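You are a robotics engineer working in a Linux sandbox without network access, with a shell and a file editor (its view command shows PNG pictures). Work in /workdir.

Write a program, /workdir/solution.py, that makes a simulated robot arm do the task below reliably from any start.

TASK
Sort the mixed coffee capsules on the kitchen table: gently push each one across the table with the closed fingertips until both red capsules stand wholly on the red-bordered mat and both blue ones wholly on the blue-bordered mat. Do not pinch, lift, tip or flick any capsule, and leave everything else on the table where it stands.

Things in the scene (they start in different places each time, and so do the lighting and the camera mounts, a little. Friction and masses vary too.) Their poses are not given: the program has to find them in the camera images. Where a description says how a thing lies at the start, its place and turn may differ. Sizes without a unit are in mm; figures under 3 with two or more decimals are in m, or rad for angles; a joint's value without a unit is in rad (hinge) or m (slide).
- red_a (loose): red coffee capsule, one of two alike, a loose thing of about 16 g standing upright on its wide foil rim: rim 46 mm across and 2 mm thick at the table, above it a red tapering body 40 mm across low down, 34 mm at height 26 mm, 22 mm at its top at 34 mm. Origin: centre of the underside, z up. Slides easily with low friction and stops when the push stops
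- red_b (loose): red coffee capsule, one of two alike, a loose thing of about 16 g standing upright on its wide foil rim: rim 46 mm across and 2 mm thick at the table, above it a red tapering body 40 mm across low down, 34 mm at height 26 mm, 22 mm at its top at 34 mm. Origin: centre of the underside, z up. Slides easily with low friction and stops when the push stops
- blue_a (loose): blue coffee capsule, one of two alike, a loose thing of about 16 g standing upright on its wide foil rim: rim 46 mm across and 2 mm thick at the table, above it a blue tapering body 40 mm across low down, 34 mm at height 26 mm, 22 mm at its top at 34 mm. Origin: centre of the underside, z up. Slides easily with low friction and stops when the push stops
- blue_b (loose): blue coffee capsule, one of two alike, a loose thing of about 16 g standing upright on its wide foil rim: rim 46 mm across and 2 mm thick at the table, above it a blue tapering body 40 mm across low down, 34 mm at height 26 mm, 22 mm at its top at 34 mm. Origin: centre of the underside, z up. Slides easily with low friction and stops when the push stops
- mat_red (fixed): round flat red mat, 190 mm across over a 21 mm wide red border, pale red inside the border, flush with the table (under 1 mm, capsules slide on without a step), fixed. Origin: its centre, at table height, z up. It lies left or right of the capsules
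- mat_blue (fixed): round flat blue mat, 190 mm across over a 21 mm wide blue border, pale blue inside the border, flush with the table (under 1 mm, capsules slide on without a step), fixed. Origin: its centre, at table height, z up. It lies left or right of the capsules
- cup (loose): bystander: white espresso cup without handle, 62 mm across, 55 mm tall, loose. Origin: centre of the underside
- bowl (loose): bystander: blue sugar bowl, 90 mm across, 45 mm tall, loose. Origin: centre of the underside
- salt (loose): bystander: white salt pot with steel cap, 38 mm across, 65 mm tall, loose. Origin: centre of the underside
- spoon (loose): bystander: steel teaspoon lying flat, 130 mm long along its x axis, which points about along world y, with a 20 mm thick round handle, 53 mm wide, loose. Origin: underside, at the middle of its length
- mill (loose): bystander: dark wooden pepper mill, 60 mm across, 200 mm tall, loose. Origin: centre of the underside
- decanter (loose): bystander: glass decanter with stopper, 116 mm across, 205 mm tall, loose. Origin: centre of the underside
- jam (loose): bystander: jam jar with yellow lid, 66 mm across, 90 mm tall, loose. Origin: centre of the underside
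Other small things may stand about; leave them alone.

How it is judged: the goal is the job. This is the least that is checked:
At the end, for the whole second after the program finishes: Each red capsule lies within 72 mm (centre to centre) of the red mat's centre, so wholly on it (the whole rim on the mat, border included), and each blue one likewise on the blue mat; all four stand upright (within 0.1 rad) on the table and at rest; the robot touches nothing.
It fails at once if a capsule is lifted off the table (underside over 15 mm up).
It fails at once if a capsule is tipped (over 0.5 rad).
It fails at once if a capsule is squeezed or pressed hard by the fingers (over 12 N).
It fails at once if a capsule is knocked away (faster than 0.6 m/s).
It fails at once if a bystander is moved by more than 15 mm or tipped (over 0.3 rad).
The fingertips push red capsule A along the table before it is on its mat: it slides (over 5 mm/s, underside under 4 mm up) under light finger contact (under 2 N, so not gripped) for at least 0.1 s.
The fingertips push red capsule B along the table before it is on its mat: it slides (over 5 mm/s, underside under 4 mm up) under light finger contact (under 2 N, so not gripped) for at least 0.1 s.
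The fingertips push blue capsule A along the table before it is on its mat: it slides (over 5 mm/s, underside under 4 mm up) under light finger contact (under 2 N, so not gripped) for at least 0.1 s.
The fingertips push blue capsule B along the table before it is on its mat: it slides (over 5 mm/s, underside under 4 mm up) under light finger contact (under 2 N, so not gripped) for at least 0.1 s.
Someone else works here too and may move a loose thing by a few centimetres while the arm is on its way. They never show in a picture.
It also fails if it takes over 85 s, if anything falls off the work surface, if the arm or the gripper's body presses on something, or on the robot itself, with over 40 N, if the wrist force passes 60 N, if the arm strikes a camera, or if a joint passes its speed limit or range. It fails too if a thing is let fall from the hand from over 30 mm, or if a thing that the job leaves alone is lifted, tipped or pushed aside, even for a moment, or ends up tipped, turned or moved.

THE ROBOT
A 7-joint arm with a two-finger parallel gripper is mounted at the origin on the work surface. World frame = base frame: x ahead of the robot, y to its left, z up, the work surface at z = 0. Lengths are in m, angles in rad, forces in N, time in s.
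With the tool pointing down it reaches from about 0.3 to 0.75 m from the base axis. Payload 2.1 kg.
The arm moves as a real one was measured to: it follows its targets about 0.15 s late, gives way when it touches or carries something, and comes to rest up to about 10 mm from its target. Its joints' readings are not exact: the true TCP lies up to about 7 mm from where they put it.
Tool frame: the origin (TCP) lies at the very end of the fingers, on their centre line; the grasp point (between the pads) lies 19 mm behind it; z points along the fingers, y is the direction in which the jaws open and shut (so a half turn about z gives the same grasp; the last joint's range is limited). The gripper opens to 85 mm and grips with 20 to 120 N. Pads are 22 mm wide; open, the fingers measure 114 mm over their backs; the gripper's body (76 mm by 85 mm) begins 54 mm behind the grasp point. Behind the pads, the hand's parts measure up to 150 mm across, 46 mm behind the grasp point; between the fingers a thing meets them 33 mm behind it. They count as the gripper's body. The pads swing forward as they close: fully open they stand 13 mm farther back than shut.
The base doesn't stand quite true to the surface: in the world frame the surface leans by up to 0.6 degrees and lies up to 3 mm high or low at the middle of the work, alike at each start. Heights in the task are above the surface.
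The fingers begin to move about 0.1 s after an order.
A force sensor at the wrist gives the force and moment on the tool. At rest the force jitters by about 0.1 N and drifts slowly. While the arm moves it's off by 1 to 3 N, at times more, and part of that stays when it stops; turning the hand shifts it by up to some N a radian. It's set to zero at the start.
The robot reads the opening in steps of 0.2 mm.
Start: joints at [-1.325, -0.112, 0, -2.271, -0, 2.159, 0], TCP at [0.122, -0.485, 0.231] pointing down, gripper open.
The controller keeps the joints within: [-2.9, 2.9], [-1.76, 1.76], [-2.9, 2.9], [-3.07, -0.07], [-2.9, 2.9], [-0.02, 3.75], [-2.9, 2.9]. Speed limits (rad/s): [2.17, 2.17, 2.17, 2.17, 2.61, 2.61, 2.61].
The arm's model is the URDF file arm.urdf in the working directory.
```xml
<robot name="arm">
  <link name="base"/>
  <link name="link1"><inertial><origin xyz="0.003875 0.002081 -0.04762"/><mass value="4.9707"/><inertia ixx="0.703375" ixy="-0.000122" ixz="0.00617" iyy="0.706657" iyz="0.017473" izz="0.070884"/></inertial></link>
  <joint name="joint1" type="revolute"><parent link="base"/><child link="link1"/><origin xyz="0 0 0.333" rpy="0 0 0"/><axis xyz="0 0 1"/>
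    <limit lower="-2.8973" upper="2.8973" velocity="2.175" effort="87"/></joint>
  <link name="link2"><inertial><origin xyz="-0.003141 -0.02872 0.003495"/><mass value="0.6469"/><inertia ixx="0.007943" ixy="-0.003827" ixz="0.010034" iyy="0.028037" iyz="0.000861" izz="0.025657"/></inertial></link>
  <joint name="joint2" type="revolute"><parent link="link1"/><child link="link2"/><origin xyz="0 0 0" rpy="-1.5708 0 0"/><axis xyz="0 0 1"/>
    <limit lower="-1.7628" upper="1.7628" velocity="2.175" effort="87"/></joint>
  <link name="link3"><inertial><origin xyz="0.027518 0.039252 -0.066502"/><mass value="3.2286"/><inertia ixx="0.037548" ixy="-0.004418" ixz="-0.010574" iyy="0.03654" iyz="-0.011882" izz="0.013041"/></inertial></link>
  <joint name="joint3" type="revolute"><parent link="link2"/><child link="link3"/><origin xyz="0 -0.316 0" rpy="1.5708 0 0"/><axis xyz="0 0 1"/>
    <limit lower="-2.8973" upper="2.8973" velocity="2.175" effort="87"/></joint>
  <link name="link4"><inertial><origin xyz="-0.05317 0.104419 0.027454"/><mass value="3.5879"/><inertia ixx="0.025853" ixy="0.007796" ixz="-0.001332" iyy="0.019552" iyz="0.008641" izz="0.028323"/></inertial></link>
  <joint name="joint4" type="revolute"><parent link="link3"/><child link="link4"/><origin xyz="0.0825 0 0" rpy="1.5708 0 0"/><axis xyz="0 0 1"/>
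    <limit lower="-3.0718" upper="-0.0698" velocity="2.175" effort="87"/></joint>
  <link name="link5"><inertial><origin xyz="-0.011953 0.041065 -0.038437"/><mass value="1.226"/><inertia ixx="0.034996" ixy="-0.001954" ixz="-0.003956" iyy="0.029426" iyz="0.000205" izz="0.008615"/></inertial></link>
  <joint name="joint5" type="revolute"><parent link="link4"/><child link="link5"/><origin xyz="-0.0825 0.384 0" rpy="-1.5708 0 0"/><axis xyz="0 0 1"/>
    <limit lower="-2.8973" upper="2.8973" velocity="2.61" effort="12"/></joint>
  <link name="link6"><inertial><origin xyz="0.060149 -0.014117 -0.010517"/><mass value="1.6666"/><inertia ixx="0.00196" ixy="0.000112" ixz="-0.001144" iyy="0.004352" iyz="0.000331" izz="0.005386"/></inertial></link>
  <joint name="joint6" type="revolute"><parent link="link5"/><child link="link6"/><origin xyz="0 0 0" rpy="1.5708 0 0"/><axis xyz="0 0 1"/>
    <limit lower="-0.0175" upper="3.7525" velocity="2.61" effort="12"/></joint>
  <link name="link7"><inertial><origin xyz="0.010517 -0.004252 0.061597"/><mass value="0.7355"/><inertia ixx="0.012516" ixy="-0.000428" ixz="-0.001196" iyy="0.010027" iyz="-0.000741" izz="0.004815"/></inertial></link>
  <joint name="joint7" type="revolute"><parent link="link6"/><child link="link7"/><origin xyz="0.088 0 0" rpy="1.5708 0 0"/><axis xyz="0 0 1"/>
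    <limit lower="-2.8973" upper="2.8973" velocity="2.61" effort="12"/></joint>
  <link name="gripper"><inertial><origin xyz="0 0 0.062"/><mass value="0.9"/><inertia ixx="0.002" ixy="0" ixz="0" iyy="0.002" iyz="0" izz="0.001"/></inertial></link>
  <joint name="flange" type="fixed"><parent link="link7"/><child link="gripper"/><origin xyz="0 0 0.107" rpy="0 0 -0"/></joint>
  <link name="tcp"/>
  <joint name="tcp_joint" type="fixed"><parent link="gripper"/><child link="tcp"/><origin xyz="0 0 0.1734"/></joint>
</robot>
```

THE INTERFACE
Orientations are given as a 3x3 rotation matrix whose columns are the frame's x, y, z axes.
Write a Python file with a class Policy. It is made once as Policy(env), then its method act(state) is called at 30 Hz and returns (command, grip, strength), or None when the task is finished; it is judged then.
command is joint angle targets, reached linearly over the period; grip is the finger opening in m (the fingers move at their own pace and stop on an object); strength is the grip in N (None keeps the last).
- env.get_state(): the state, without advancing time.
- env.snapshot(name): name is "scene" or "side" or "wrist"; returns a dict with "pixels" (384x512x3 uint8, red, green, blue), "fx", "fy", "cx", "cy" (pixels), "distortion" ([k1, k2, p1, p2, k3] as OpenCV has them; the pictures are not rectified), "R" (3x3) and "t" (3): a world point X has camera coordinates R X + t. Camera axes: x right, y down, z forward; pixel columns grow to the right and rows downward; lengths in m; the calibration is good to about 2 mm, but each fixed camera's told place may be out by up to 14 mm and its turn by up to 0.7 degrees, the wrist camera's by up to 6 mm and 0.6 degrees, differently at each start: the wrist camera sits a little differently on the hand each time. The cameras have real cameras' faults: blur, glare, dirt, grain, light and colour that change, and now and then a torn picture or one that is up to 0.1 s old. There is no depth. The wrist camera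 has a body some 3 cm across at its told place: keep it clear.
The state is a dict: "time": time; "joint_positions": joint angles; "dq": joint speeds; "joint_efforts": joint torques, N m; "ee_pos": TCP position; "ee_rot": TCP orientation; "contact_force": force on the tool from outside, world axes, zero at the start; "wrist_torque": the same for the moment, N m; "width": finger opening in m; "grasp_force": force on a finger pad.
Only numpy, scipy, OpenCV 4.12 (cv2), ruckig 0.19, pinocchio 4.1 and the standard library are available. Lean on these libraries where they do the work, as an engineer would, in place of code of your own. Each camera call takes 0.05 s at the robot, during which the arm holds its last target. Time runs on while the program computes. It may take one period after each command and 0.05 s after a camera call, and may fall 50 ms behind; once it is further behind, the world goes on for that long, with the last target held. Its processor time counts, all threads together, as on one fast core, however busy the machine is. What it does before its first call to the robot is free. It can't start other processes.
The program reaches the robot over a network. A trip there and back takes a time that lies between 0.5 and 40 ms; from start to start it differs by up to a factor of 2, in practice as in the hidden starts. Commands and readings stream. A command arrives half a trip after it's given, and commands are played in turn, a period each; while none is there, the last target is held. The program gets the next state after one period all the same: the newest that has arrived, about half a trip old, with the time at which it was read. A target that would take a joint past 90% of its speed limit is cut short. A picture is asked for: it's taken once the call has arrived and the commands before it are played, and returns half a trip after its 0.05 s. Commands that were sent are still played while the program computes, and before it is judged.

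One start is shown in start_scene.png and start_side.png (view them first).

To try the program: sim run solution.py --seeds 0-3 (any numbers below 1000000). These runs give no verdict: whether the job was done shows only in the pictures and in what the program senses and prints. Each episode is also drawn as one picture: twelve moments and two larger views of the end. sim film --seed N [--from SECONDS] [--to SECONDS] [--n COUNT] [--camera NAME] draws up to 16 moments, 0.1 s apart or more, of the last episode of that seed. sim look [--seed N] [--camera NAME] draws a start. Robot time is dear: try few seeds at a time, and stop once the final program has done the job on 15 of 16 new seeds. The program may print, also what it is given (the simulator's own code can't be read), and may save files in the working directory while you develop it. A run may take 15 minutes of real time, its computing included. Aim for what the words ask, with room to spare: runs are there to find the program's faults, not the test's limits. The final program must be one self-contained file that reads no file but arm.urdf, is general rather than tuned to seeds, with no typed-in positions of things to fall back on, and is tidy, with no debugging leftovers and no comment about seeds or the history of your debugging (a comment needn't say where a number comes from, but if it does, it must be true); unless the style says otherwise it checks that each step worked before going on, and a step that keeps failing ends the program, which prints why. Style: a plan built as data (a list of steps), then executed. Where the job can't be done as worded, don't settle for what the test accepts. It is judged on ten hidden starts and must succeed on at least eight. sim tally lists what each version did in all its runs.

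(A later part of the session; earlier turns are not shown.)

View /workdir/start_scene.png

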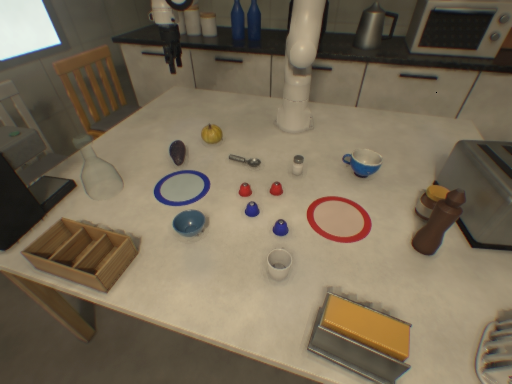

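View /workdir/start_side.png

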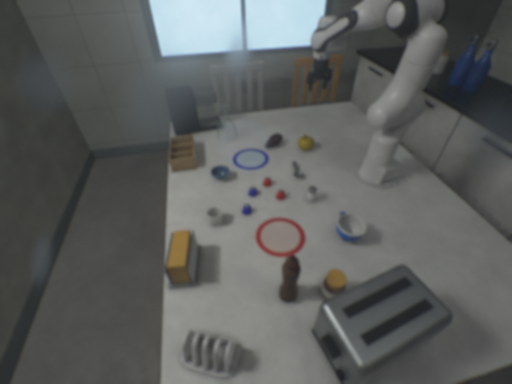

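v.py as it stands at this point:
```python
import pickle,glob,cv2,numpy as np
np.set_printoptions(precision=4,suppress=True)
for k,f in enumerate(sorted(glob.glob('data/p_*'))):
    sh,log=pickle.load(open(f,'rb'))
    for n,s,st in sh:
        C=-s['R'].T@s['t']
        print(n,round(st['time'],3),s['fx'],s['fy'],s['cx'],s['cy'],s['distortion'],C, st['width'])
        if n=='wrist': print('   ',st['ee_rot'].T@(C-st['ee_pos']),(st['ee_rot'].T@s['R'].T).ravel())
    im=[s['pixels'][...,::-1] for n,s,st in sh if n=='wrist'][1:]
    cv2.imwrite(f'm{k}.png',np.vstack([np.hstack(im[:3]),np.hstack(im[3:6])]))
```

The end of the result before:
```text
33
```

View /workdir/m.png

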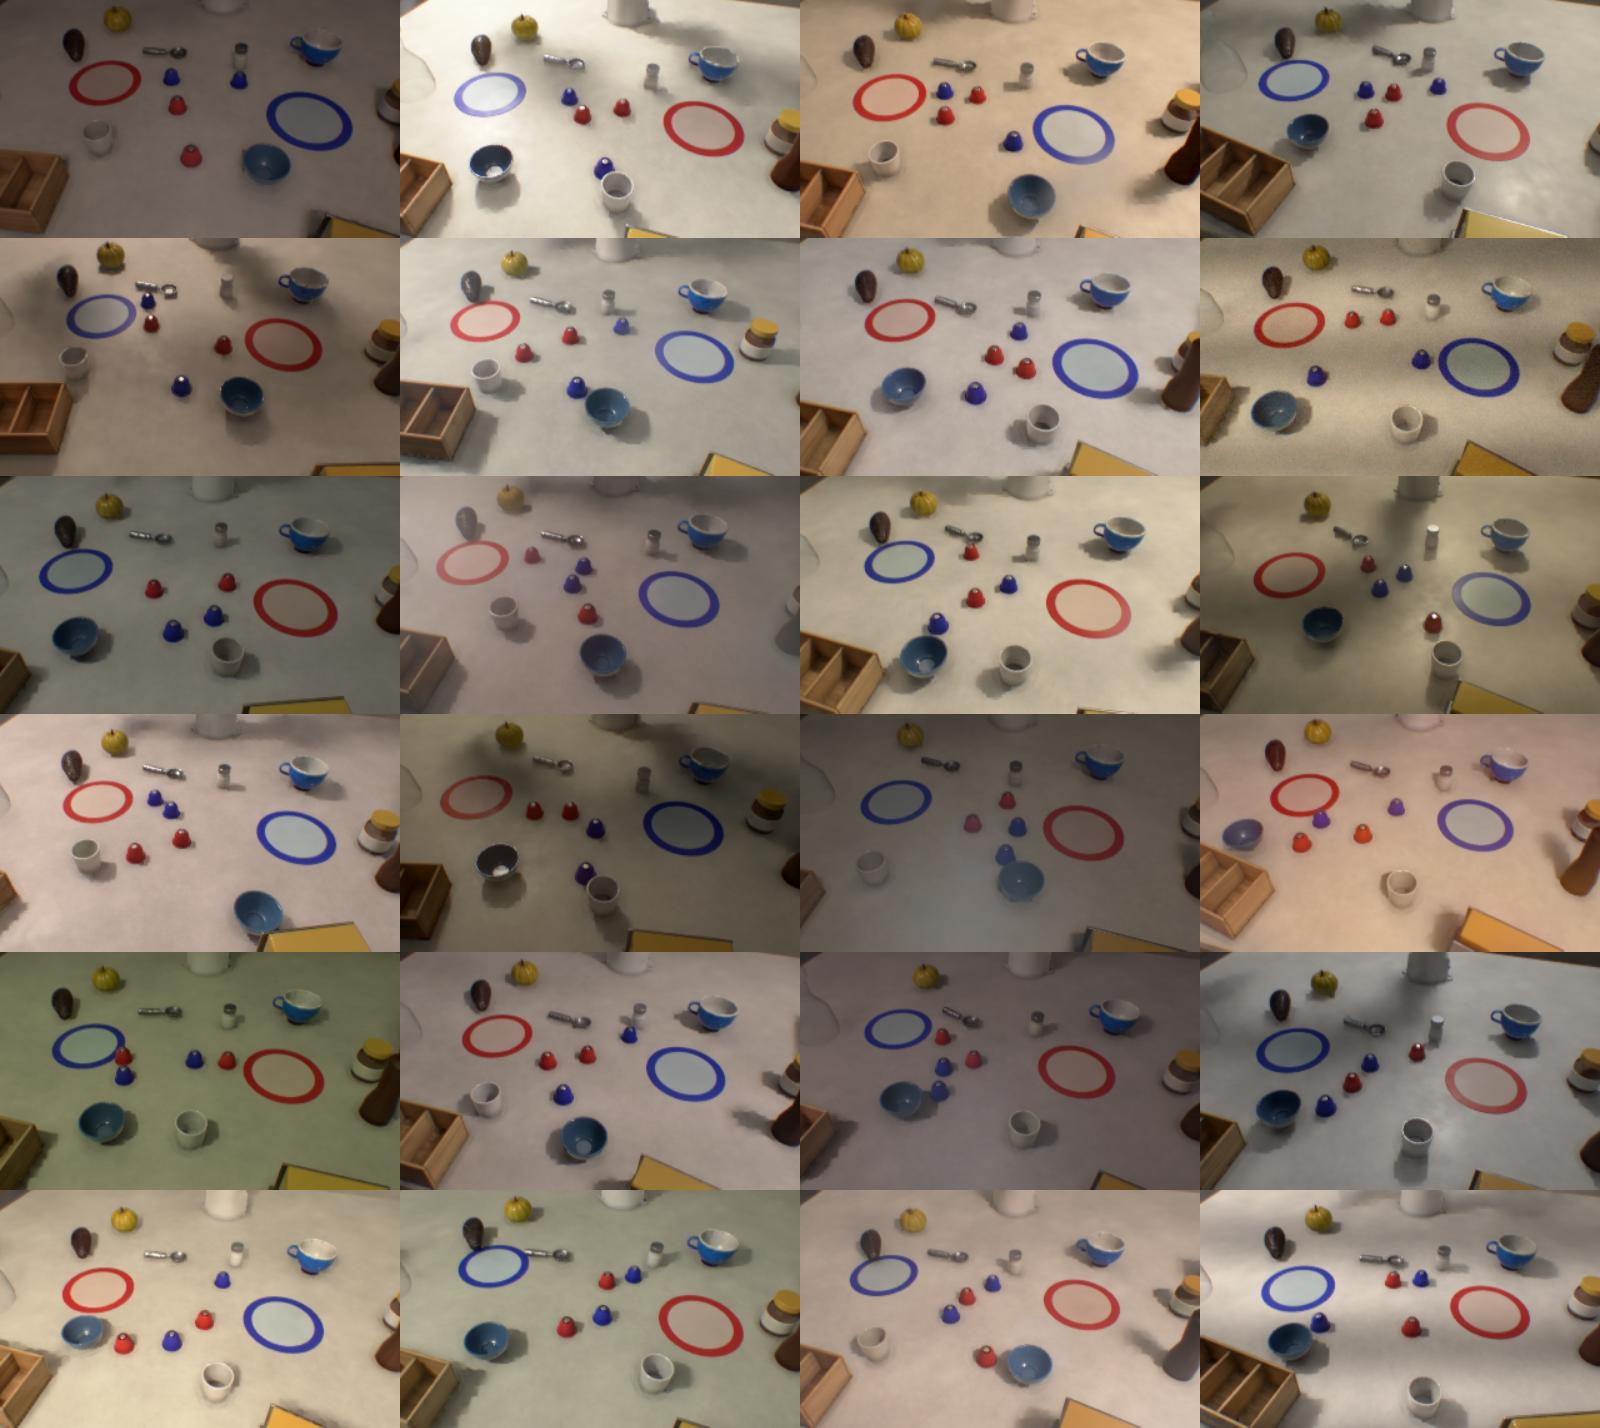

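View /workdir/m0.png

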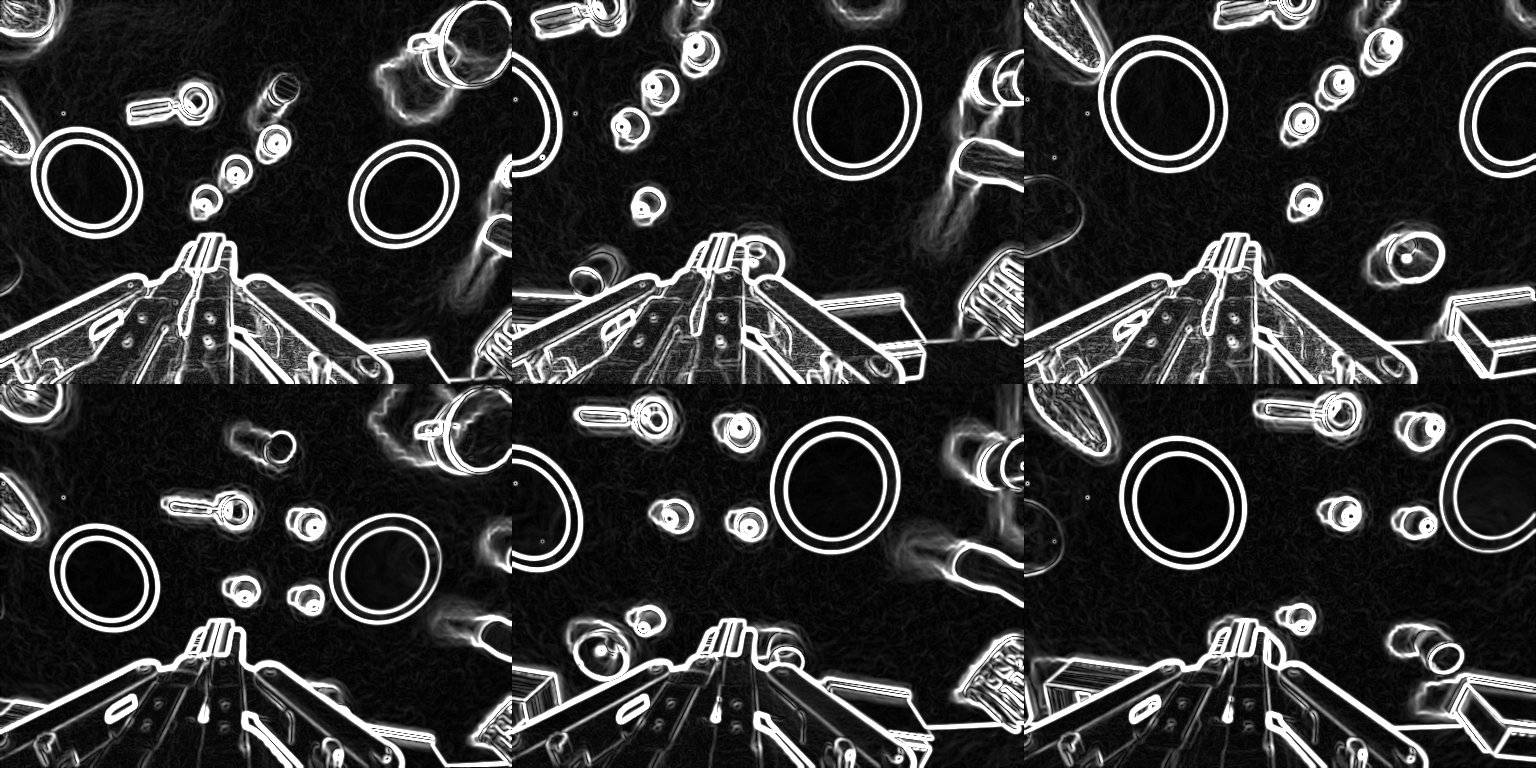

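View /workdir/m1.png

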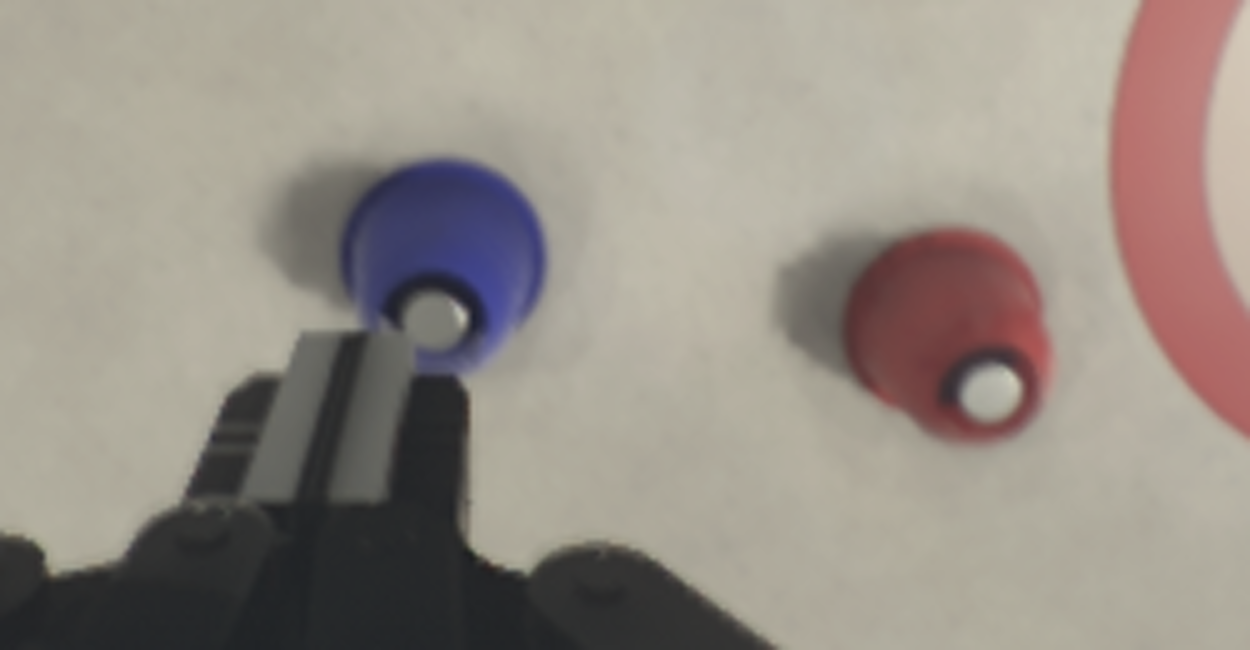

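```bash
cd /workdir; mkdir -p old; mv data/p_* old/; cat > probe.py <<'E'
import numpy as np, pinocchio as pin, pickle, os, time
def rot(yaw,z=(0,0,-1.)):
    z=np.array(z)/np.linalg.norm(z); x=np.array([np.cos(yaw),np.sin(yaw),0]); x=x-z*(x@z); x/=np.linalg.norm(x)
    return np.c_[x,np.cross(z,x),z]
V=(((.46,-.20,.30),(.53,-.13),-1.3),((.43,-.06,.33),(.47,-.02),0),((.65,-.08,.32),(.60,-.03),0),((.62,.11,.33),(.57,.04),.3),((.48,.19,.30),(.52,.12),1.4))
class Policy:
    def __init__(s, env):
        s.env=env; s.m=pin.buildModelFromUrdf('arm.urdf'); s.d=s.m.createData(); s.f=s.m.getFrameId('tcp')
        s.g=s.run(); s.log=[]; s.shots=[]
    def ik(s,p,R,q,n=60):
        q=q.copy()
        for i in range(n):
            J=pin.computeFrameJacobian(s.m,s.d,q,s.f,pin.LOCAL_WORLD_ALIGNED); pin.framesForwardKinematics(s.m,s.d,q); M=s.d.oMf[s.f]
            e=np.r_[p-M.translation,pin.log3(R@M.rotation.T)]
            idx=[0,1,3,4,5,6]
            q[idx]+=np.clip(np.linalg.solve(J[:,idx],e),-.2,.2)
        return q
    def go(s,p,R):
        q1=s.ik(np.array(p),R,s.q); q0=s.q; n=int(max(.8,np.abs(q1-q0).max()*1.875/1.7)*30)
        for i in range(1,n+1):
            u=i/n; s.q=q0+(q1-q0)*(10*u**3-15*u**4+6*u**5); yield
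        for i in range(11): yield
        s.p=np.array(p); s.R=R
    def line(s,p,v):
        p0=s.p; n=int(np.linalg.norm(p-p0)/v*30)
        for i in range(1,n+1):
            s.q=s.ik(p0+(p-p0)*i/n,s.R,s.q,3); yield
        for i in range(12): yield
        s.p=np.array(p)
    def snap(s,*names):
        for n in names: s.shots.append((n,s.env.snapshot(n),s.env.get_state()))
    def run(s):
        s.q=np.array(s.st['joint_positions'])
        s.snap('scene')
        for p,a,y in V:
            yield from s.go(p,rot(y,np.r_[a,0]-p)); s.snap('wrist')
        yield from s.go((.56,.12,.10),rot(.4)); s.snap('wrist')
        yield from s.line(np.array((.60,-.08,.10)),.08); s.snap('wrist')
        yield from s.line(np.array((.47,-.04,.10)),.08); s.snap('wrist')
        pickle.dump((s.shots,s.log),open(f'data/p_{time.time_ns()}.pkl','wb'))
    def act(s,st):
        s.st=st
        try: next(s.g)
        except StopIteration: return None
        s.log.append((st,s.q)); return s.q,0.,20
E
for s in 8 14 20 21 22; do sim run probe.py --seeds $s | head -3; done; cat > v.py <<'E'
import pickle,glob,cv2,numpy as np
rows=[]
for k,f in enumerate(sorted(glob.glob('data/p_*'))):
    sh,log=pickle.load(open(f,'rb'))
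    rows.append(np.hstack([cv2.resize(s['pixels'][...,::-1],None,fx=.7,fy=.7,interpolation=cv2.INTER_AREA) for n,s,st in sh if n=='wrist'][:5]))
cv2.imwrite('m.png',np.vstack(rows))
E
python v.py; python -c "import matplotlib"
```

View /workdir/m.png

```text
seed 8: ran (14.65 s)
  peaks (forces smoothed over 0.04 s; joint_speed as a share of its limit): {'wrist_N': 6.92, 'joint_speed': 0.82}; upsets: ['red_a was moved 16 mm at 7.7 s']
seed 8 drawn, picture: /workdir/pics/film_3_8.png
seed 14: ran (14.69 s)
  peaks (forces smoothed over 0.04 s; joint_speed as a share of its limit): {'wrist_N': 6.92, 'joint_speed': 0.82}
seed 14 drawn, picture: /workdir/pics/film_4_14.png
seed 20: ran (14.67 s)
  peaks (forces smoothed over 0.04 s; joint_speed as a share of its limit): {'wrist_N': 6.92, 'joint_speed': 0.82}; upsets: ['red_a was moved 26 mm at 7.7 s']
seed 20 drawn, picture: /workdir/pics/film_5_20.png
seed 21: ran (14.65 s)
  peaks (forces smoothed over 0.04 s; joint_speed as a share of its limit): {'wrist_N': 6.92, 'joint_speed': 0.82}
seed 21 drawn, picture: /workdir/pics/film_6_21.png
seed 22: ran (14.67 s)
  peaks (forces smoothed over 0.04 s; joint_speed as a share of its limit): {'wrist_N': 6.92, 'joint_speed': 0.82}
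seed 22 drawn, picture: /workdir/pics/film_7_22.png
Traceback (most recent call last):
  File "<string>", line 1, in <module>
    import matplotlib
ModuleNotFoundError: No module named 'matplotlib'
```

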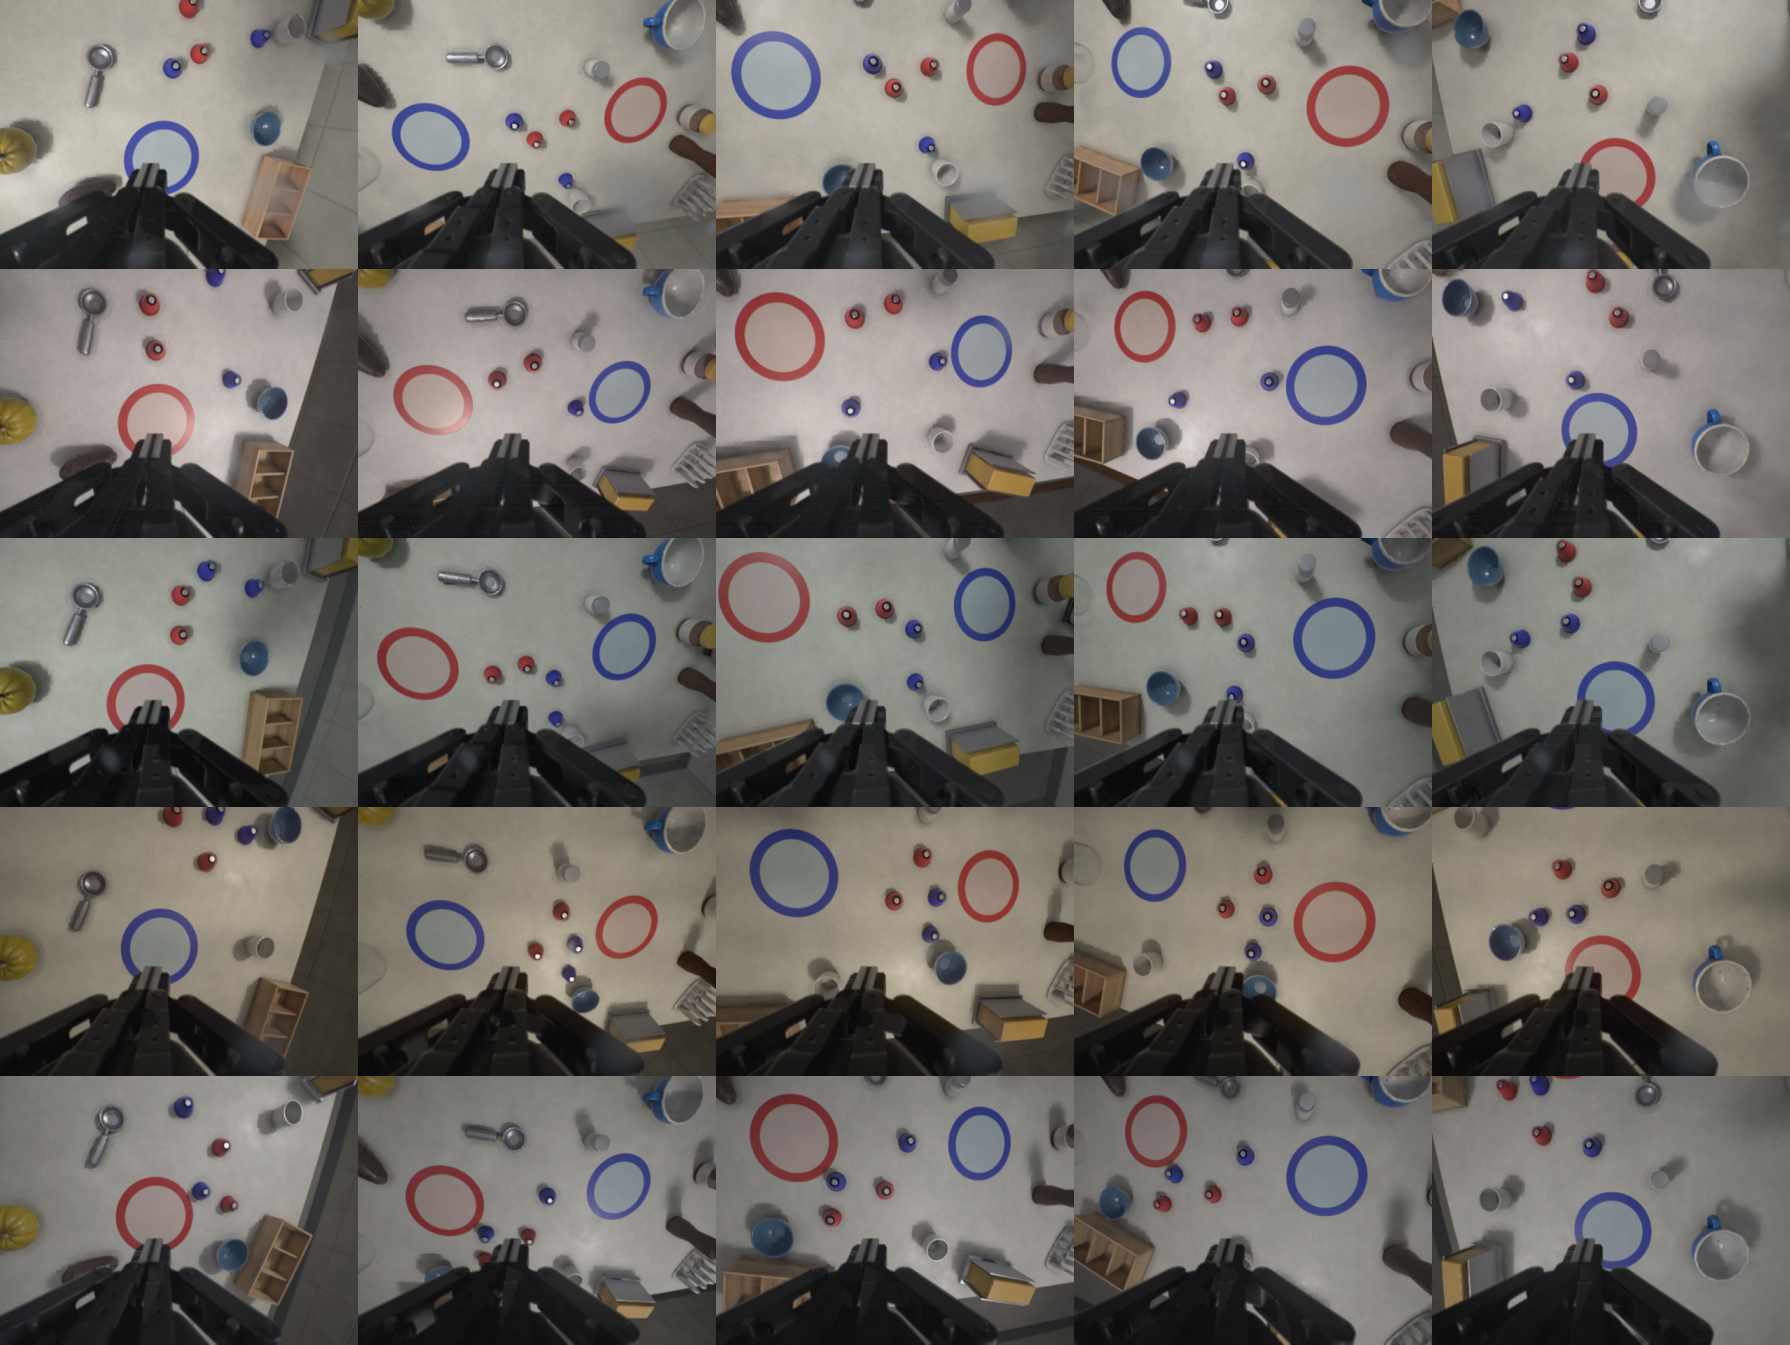

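```bash
cd /workdir; cat > a.py <<'E'
import pickle,glob,cv2,numpy as np,pinocchio as pin
np.set_printoptions(precision=1,suppress=True,linewidth=200)
m=pin.buildModelFromUrdf('arm.urdf'); d=m.createData(); fi=m.getFrameId('tcp')
def fk(q): pin.framesForwardKinematics(m,d,q); return d.oMf[fi].translation.copy()
F=sorted(glob.glob('data/p_*'))
sh,log=pickle.load(open(F[0],'rb'))
t=np.array([s['time'] for s,q in log]); Q=np.array([q for s,q in log]); M=np.array([s['joint_positions'] for s,q in log])
for i in list(range(28,56,2))+list(range(len(t)-185,len(t),4)):
    k=max(i-5,0)
    print(f'{t[i]:.2f}',(M[i]-Q[i])*1e3,(fk(M[i])-fk(Q[i]))*1e3,(fk(M[i])-fk(Q[k]))*1e3,log[i][0]['contact_force'])
for f in F:
    sh,log=pickle.load(open(f,'rb')); print([round(s[2]['time'],3) for s in sh], np.array(log[-1][0]['joint_positions']-log[-1][1])*1e3, log[0][0]['time'],log[1][0]['time'],log[2][0]['time'])
# hand outline in the tool frame
out=[]
for f in F[:4]:
    sh,log=pickle.load(open(f,'rb')); n,s,st=sh[4]
    y,z=np.meshgrid(np.arange(.08,-.08,-.0004),np.arange(.01,-.11,-.0004))
    P=np.stack([np.full_like(y,-.011),y,z],-1)@st['ee_rot'].T+st['ee_pos']
    uv=cv2.projectPoints(P.reshape(-1,3),cv2.Rodrigues(s['R'])[0],s['t'],np.array([[s['fx'],0,s['cx']],[0,s['fy'],s['cy']],[0,0,1]]),np.array(s['distortion']))[0].reshape(*y.shape,2).astype(np.float32)
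    im=cv2.remap(((s['pixels'][...,::-1]/255)**.6*255).astype(np.uint8),uv,None,1); im[::25,::2]=(0,255,0); im[::2,::25]=(0,255,0)
    out.append(cv2.resize(im,None,fx=2,fy=2))
cv2.imwrite('m.png',np.vstack([np.hstack(out[:2]),np.hstack(out[2:])]))
E
python a.py
```

View /workdir/m.png

```text
0.99 [-12.6  15.6  45.9  15.5 -37.   16.5  11.3] [ 9.3  3.4 -1.6] [ 9.4  3.6 -1.6] [1.5 3.2 0.4]
1.06 [ -9.8  11.   31.1  10.2 -32.4  14.5  11.3] [ 5.6 -0.1 -1.6] [ 5.6 -0.1 -1.6] [0.2 0.1 0. ]
1.12 [ -9.9  10.8  16.8   7.1 -29.7  13.5  11.3] [ 2.  -5.3 -2.7] [ 2.  -5.3 -2.7] [-1.1 -0.7 -0.5]
1.19 [ -9.8  10.8   8.9   5.1 -27.1  13.2  11.3] [ 0.1 -8.  -3.5] [ 0.1 -8.  -3.5] [-0.2 -0.8 -0.9]
1.26 [ -9.8  10.9   7.8   4.4 -24.8  13.1  11.7] [-0.  -8.  -3.7] [-0.  -7.9 -3.7] [-0.  -0.1 -1. ]
1.39 [-10.3  13.5   7.8   5.9 -20.9  13.9  20.9] [ 0.9 -8.  -4. ] [ 0.8 -6.2 -3.6] [ 0.3  0.2 -0.6]
1.46 [-21.4  22.1   7.8  10.5 -13.8  16.4  50.5] [  1.3 -13.3  -5.3] [ 1.  -5.8 -3.6] [-0.2 -0.1 -0.6]
1.52 [-42.6  38.    7.8  19.1  -0.6  21.  105.2] [  2.1 -23.2  -7.6] [ 1.2 -5.9 -3.7] [-0.2 -0.4 -0.4]
1.59 [-70.4  60.9   7.8  31.7  18.5  26.5 175.1] [  4.2 -35.8 -11. ] [ 2.  -7.1 -4.6] [-0.3 -0.9 -0.7]
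1.66 [-99.1  87.7   7.9  47.5  42.3  30.2 246.7] [  8.  -47.6 -14.3] [ 3.9 -8.9 -5.7] [-0.8 -2.3 -1.3]
1.73 [-122.9  112.8    8.6   63.9   68.9   31.3  309.7] [ 13.9 -55.2 -16.3] [ 7.2 -9.7 -6.4] [-0.2 -2.4 -1.5]
1.79 [-138.1  131.2   11.4   77.6   89.8   30.1  356.4] [ 20.4 -57.2 -16.6] [10.9 -9.1 -6.3] [ 1.5 -1.8 -1. ]
1.86 [-142.   139.3   15.7   85.8   99.4   26.8  381.6] [ 25.5 -53.5 -15.4] [14.1 -7.2 -5.7] [ 0.9 -0.6 -1.3]
1.93 [-133.9  135.8   20.5   87.1   98.8   22.   380.2] [ 28.2 -44.9 -12.9] [16.2 -4.2 -4.4] [ 2.5  0.4 -1.2]
7.00 [ -5.   16.7   6.9  21.9  15.6 -31.8  12.1] [-2.9  1.4 -1.5] [-2.4  1.3 -2.5] [2.4 2.8 0.2]
7.13 [ 23.2 -24.5   6.9  21.6 -12.8 -73.4 -45.7] [-12.6   3.6  17.9] [-2.4  1.3 -2.4] [2.4 3.  0.1]
7.27 [  90.3 -123.     0.8   11.6  -82.6 -159.  -174.3] [-32.8  10.8  61.3] [-6.2 -0.1  5.2] [1.4 3.2 1.3]
7.40 [ 141.2 -205.    -9.8  -11.8 -142.1 -212.  -270.1] [-44.9  22.5  92.4] [-13.2  -2.6  16.7] [-0.8  3.9  1.8]
7.53 [ 132.  -188.   -20.   -24.6 -142.7 -184.7 -276.4] [-36.8  25.8  80.4] [-14.8  -4.5  16.3] [3.2 3.1 3.1]
7.67 [  72.   -86.3  -25.   -21.3  -93.7  -92.6 -193. ] [-19.7   7.8  32.7] [-11.5  -9.    3. ] [ 3.4  0.4 -2.5]
7.80 [ 17.8   5.6 -25.   -7.  -42.4 -16.6 -95.2] [ -7.1 -12.2  -7.2] [ -6.3 -14.2 -10.4] [ 4.1 -1.  -2.8]
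7.93 [  8.7  22.9 -20.9   6.  -22.2  -4.5 -41.9] [ -1.4 -11.2 -11. ] [ -1.4 -11.2 -11. ] [ 2.6 -0.5 -0.7]
8.07 [  8.7  15.2  -9.6  11.5 -17.9  -4.5 -15.3] [ 1.7 -2.8 -4.4] [ 1.7 -2.8 -4.4] [2.6 1.8 0.3]
8.26 [ 22.7  12.9  -8.2  11.7 -17.   -4.6   6.8] [ 0.5  6.1 -3.1] [ 2.1 -1.8 -3.1] [ 2.5  0.6 -0.3]
8.39 [ 37.5  12.6  -8.3  11.3 -16.9  -4.5  25.9] [-1.2 14.4 -3.1] [ 1.5  1.3 -3.1] [2.4 1.6 0.1]
8.53 [ 38.7  11.9  -8.6  10.1 -16.9  -4.1  43.3] [-1.3 14.8 -3.1] [ 1.4  1.6 -3.1] [ 2.2  1.4 -0.3]
8.66 [ 35.2  10.6  -8.8   8.2 -16.9  -3.4  48.9] [-1.2 12.6 -3.1] [ 1.5 -0.5 -3.1] [ 2.4  1.  -0.1]
8.79 [ 34.7   8.9  -8.9   5.5 -16.9  -2.5  50.9] [-1.6 12.3 -3.1] [ 1.  -0.9 -3.1] [2.6 1.1 0.2]
8.93 [ 35.7   6.6  -8.9   2.  -16.9  -1.3  52.3] [-2.3 12.8 -3.1] [ 0.3 -0.4 -3.1] [ 3.1  1.2 -0.7]
9.06 [ 35.9   3.9  -8.9  -2.2 -16.9   0.2  52.6] [-3.2 12.8 -3.1] [-0.6 -0.3 -3.1] [2.9 1.  0.2]
9.19 [ 35.5   0.7  -8.9  -6.9 -16.9   2.   52.4] [-4.1 12.6 -3. ] [-1.5 -0.6 -3. ] [ 2.4  1.1 -0.6]
9.32 [ 35.3  -3.1  -8.9 -11.1 -16.9   4.   52.2] [-4.6 12.6 -2.4] [-2.  -0.6 -2.4] [2.8 0.9 0.2]
9.46 [ 35.3  -7.3  -8.9 -15.4 -16.9   6.2  52.2] [-4.9 12.7 -1.5] [-2.3 -0.5 -1.5] [ 2.3  1.1 -0.4]
9.59 [ 35.2 -12.   -8.9 -20.4 -16.9   8.8  52. ] [-5.4 12.7 -0.5] [-2.8 -0.4 -0.5] [2.7 1.3 0.4]
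9.72 [ 35.  -17.2  -8.9 -25.9 -16.9  11.7  51.9] [-5.9 12.7  0.5] [-3.3 -0.4  0.5] [2.3 0.7 0.5]
9.86 [ 34.9 -21.4  -8.9 -30.7 -16.9  14.8  51.7] [-6.3 12.8  1.3] [-3.7 -0.3  1.3] [2.7 0.7 0.3]
9.99 [ 34.7 -23.   -8.9 -33.7 -16.9  18.2  51.5] [-6.2 12.9  1.3] [-3.6 -0.2  1.3] [ 2.7  0.7 -0.1]
10.12 [ 34.5 -23.3  -8.9 -35.8 -16.9  21.9  51.3] [-5.9 13.   1. ] [-3.3 -0.2  1. ] [2.5 1.2 0.2]
10.26 [ 34.3 -23.7  -8.9 -37.8 -16.9  26.   51. ] [-5.4 13.   0.8] [-2.8 -0.2  0.8] [3.  1.  0.1]
10.39 [ 34.  -24.5  -8.9 -40.1 -16.9  30.3  50.8] [-5.  13.   0.8] [-2.3 -0.2  0.8] [2.7 1.9 0.1]
10.53 [ 33.8 -25.5  -8.9 -42.7 -16.9  34.9  50.5] [-4.5 13.   0.7] [-1.8 -0.2  0.7] [ 2.2  1.1 -0.1]
10.66 [ 33.6 -26.4  -8.9 -45.1 -16.9  37.9  50.3] [-4.3 13.   0.7] [-1.7 -0.2  0.7] [2.5 1.3 0.4]
10.79 [ 20.7 -20.7  -8.9 -36.1 -16.9  35.1  37.5] [-2.8  5.1  0.7] [-1.7 -0.2  0.7] [2.8 0.8 0.2]
10.93 [  8.1 -13.6  -8.9 -25.4 -16.9  31.1  24.9] [-1.2 -2.8  0.5] [-1.2 -2.8  0.5] [ 2.2  0.  -0.2]
11.06 [  7.1 -10.7  -8.3 -22.2 -16.9  29.5  23.3] [-0.7 -3.1 -0. ] [-0.7 -3.1 -0. ] [ 2.7  1.  -0.2]
11.25 [  4.9   9.5  -7.8   9.8 -16.9  17.3  21.1] [ 6.9 -5.2 -0.1] [-0.7 -2.8 -0.1] [2.7 0.9 0.1]
11.38 [  1.9  35.9  -7.3  50.1 -16.9   0.6  18. ] [16.2 -7.9 -0.6] [ 3.5 -3.9 -0.6] [3.3 0.2 0.6]
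11.52 [ -1.3  61.   -4.9  78.4 -16.9 -13.7  14.9] [20.7 -8.6 -5.1] [ 8.  -4.7 -5.1] [ 3.6  0.6 -0.3]
11.65 [ -4.1  74.2  -2.3  91.7 -16.9 -27.4  11.6] [20.9 -8.6 -8.2] [ 8.2 -4.7 -8.2] [ 3.2  0.8 -1. ]
11.78 [ -5.5  74.1  -1.4  95.9 -16.9 -40.6   8.2] [19.8 -8.5 -7.1] [ 7.  -4.6 -7.1] [3.1 0.6 0.4]
11.92 [ -5.9  70.   -1.2  95.8 -16.9 -52.9   4.7] [17.7 -8.3 -5.4] [ 4.9 -4.4 -5.4] [ 2.6  0.8 -0.1]
12.05 [ -6.3  68.3  -1.2  94.2 -16.9 -56.7   1. ] [16.6 -8.2 -4.9] [ 3.8 -4.2 -4.9] [ 3.2  0.6 -0.6]
12.18 [ -6.9  69.   -1.2  92.5 -16.9 -55.6  -2.8] [16.2 -8.2 -5.4] [ 3.5 -4.3 -5.4] [ 2.6  1.1 -0. ]
12.32 [ -7.5  70.   -1.2  91.4 -16.9 -54.   -6.8] [16.2 -8.3 -5.8] [ 3.4 -4.4 -5.8] [2.5 1.5 0.2]
12.45 [ -8.1  70.3  -1.2  90.3 -16.9 -52.8 -10.9] [16.1 -8.4 -5.8] [ 3.4 -4.5 -5.8] [3.1 0.4 0.5]
12.58 [ -8.8  70.3  -1.2  88.9 -16.9 -51.7 -13.7] [16.  -8.5 -5.7] [ 3.3 -4.6 -5.7] [ 2.4  0.5 -0.2]
12.72 [ -9.2  70.4  -1.2  87.4 -16.9 -50.4 -14.8] [15.9 -8.5 -5.7] [ 3.1 -4.5 -5.7] [ 2.8  1.  -0.1]
12.85 [ -9.6  70.9  -1.2  86.2 -16.9 -49.  -15.3] [15.7 -8.4 -5.8] [ 3.  -4.5 -5.8] [2.8 0.5 0.1]
12.98 [ -5.3  45.3  -1.2  50.8 -16.9 -39.5 -10.9] [ 5.5 -5.3 -5.8] [ 3.  -4.5 -5.8] [ 2.   1.  -0.4]
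13.12 [ -2.7  25.9  -1.2  27.3 -16.9 -31.8  -8.3] [-0.4 -3.5 -4.7] [-0.4 -3.5 -4.7] [2.3 1.3 0. ]
13.25 [ -2.7  19.8  -1.2  22.5 -16.9 -29.2  -8.1] [-0.9 -3.5 -3.4] [-0.9 -3.5 -3.4] [2.5 0.9 0. ]
[0.058, 1.325, 2.658, 4.417, 5.642, 6.967, 8.192, 11.183, 13.35] [ -2.7  19.8  -1.2  22.5 -16.9 -29.2  -8.1] 0.0 0.0917 0.125
[0.058, 1.325, 2.658, 4.425, 5.658, 6.992, 8.225, 11.225, 13.392] [ -2.7  19.8  -1.2  22.5 -16.9 -29.2  -8.1] 0.0 0.0917 0.125
[0.058, 1.317, 2.65, 4.417, 5.642, 6.967, 8.2, 11.2, 13.367] [ -2.7  19.8  -1.2  22.5 -16.9 -29.2  -8.1] 0.0 0.0917 0.125
[0.058, 1.325, 2.658, 4.425, 5.65, 6.975, 8.2, 11.192, 13.35] [ -2.7  19.8  -1.2  22.5 -16.9 -29.2  -8.1] 0.0 0.0917 0.125
[0.058, 1.317, 2.642, 4.408, 5.642, 6.975, 8.208, 11.208, 13.367] [ -2.7  19.8  -1.2  22.5 -16.9 -29.2  -8.1] 0.0 0.0917 0.125
```

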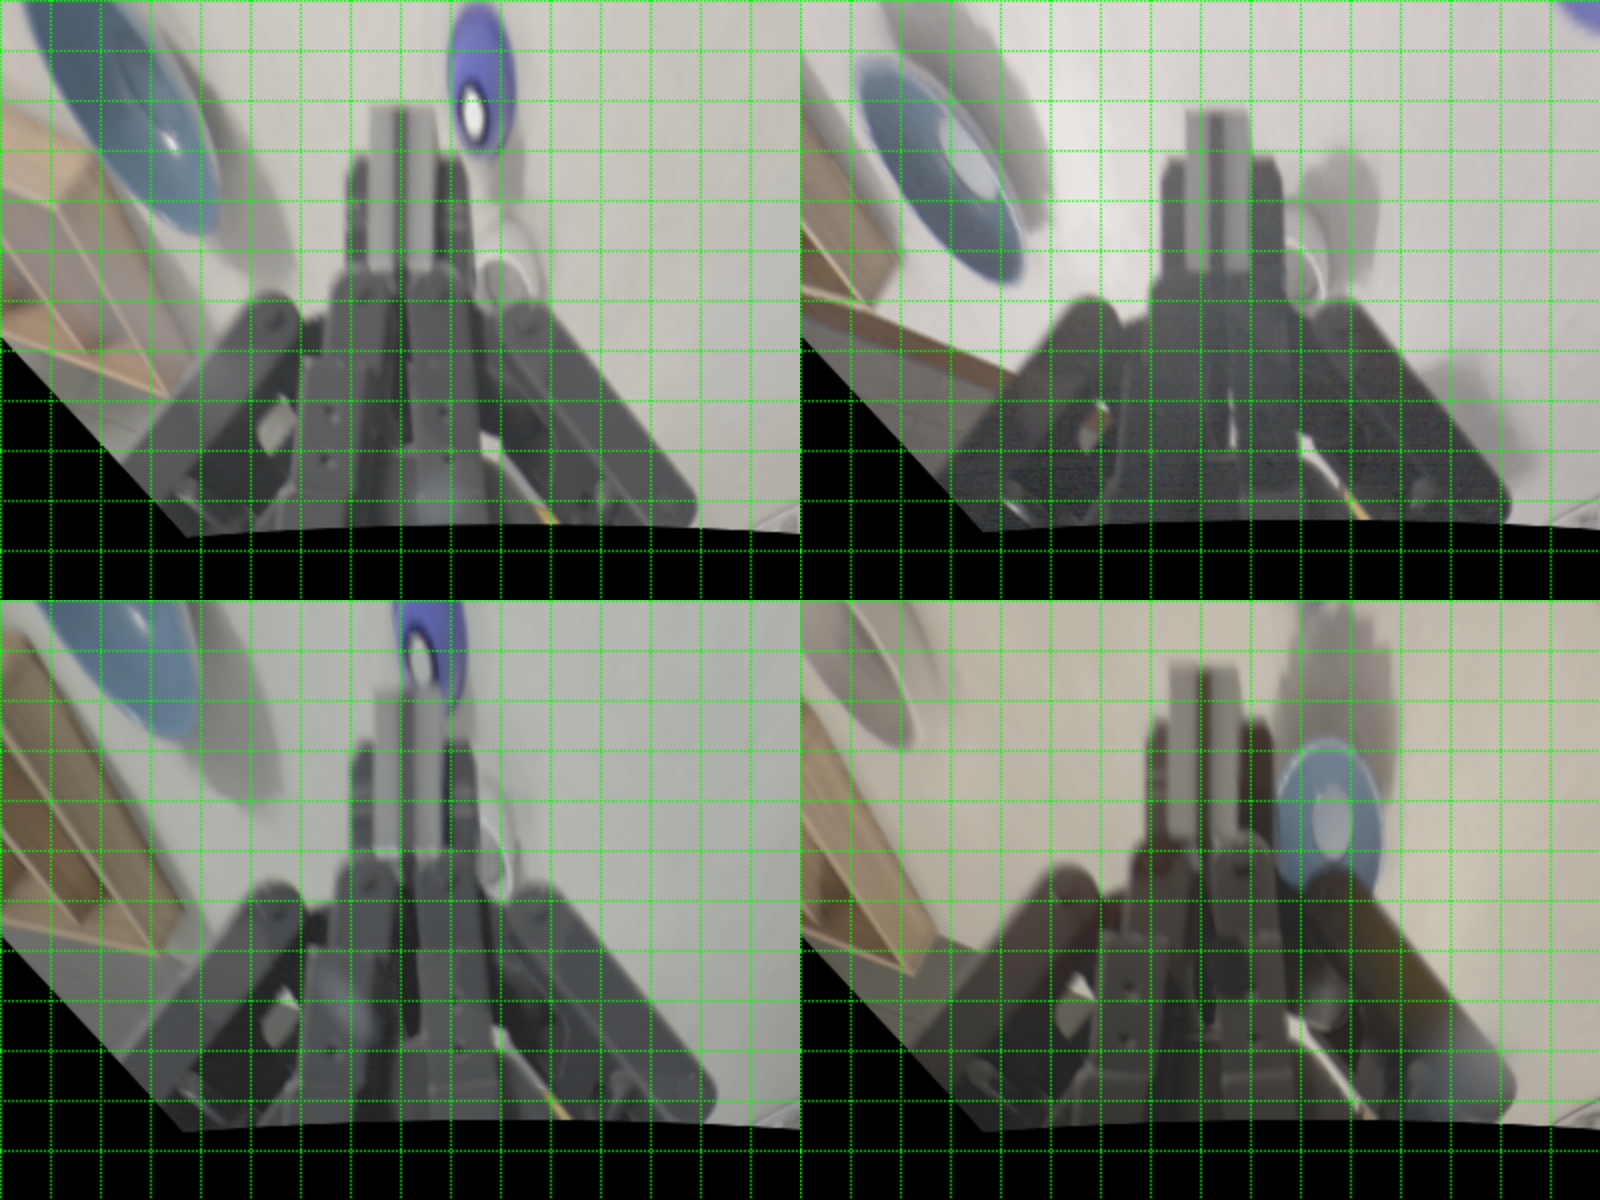

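```bash
cd /workdir; cat > armfit.py <<'E'
import pickle,glob,numpy as np,pinocchio as pin
np.set_printoptions(precision=2,suppress=True,linewidth=200)
m=pin.buildModelFromUrdf('arm.urdf'); d=m.createData(); fi=m.getFrameId('tcp'); fg=m.getFrameId('gripper')
def fk(q): pin.framesForwardKinematics(m,d,q); return d.oMf[fi].translation.copy()
class Arm:
    def __init__(s,q,p): s.q=q.copy(); s.v=np.zeros(7); s.p=p
    def step(s,u,dt):
        p=np.exp(s.p); J=pin.computeFrameJacobian(m,d,s.q,fg,pin.LOCAL_WORLD_ALIGNED)
        Kp=J.T@(np.repeat(p[0:2],3)[:,None]*J)+np.diag(p[4:11]); Kd=J.T@(np.repeat(p[2:4],3)[:,None]*J)+np.diag(p[11:18])
        M=pin.crba(m,d,s.q); M=np.triu(M)+np.triu(M,1).T+np.eye(7)*p[25]
        b=M@s.v+dt*(Kp@(u-s.q)); v=s.v
        for i in range(3): v=np.linalg.solve(M+dt*(Kd+np.diag(p[18:25]/np.sqrt(v*v+p[26]**2))),b)
        s.v=v; s.q=s.q+dt*v
p0=np.log([400,15,37,2, 40,30,50,25,35,25,10, 4,6,5,5,3,2,1, 1,1,.7,1,.6,.6,.4, .1,.003])
if __name__=='__main__':
    sh,log=pickle.load(open(sorted(glob.glob('data/p_*'))[0],'rb'))
    t=np.array([s['time'] for s,q in log]); Q=np.array([q for s,q in log]); Mq=np.array([s['joint_positions'] for s,q in log])
    def res(x):
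        a=Arm(Mq[0],x[:-1]); ts=np.arange(0,t[-1],.01); U=np.array([np.interp(ts,t+.033+x[-1]*.1,Q[:,j]) for j in range(7)]).T; o=[]
        for u in U: o.append(a.q); a.step(u,.01)
        o=np.array(o); e=np.array([np.interp(t,ts,o[:,j]) for j in range(7)]).T-Mq
        return np.r_[e.ravel()*1e3,(x[:-1]-p0)*3]
    from scipy.optimize import least_squares
    r=least_squares(res,np.r_[p0,.1],max_nfev=15,diff_step=1e-3); print(np.exp(r.x[:-1]),r.x[-1]*.1,r.fun[:-27].reshape(-1,7).std(0)); np.save('armp.npy',r.x[:-1])
E
OMP_NUM_THREADS=1 python armfit.py
```

```text
[693.5   15.75  52.91   2.67  20.16  25.71  28.93  12.25  38.01  27.09  13.84   3.14   4.39   1.28   5.14   4.37   3.42   1.85   0.71   2.15   0.84   0.21   1.04   0.78   0.47   0.16   0.  ] 0.04704281298021204 [2.42 4.92 2.37 6.06 2.37 3.44 2.55]
```

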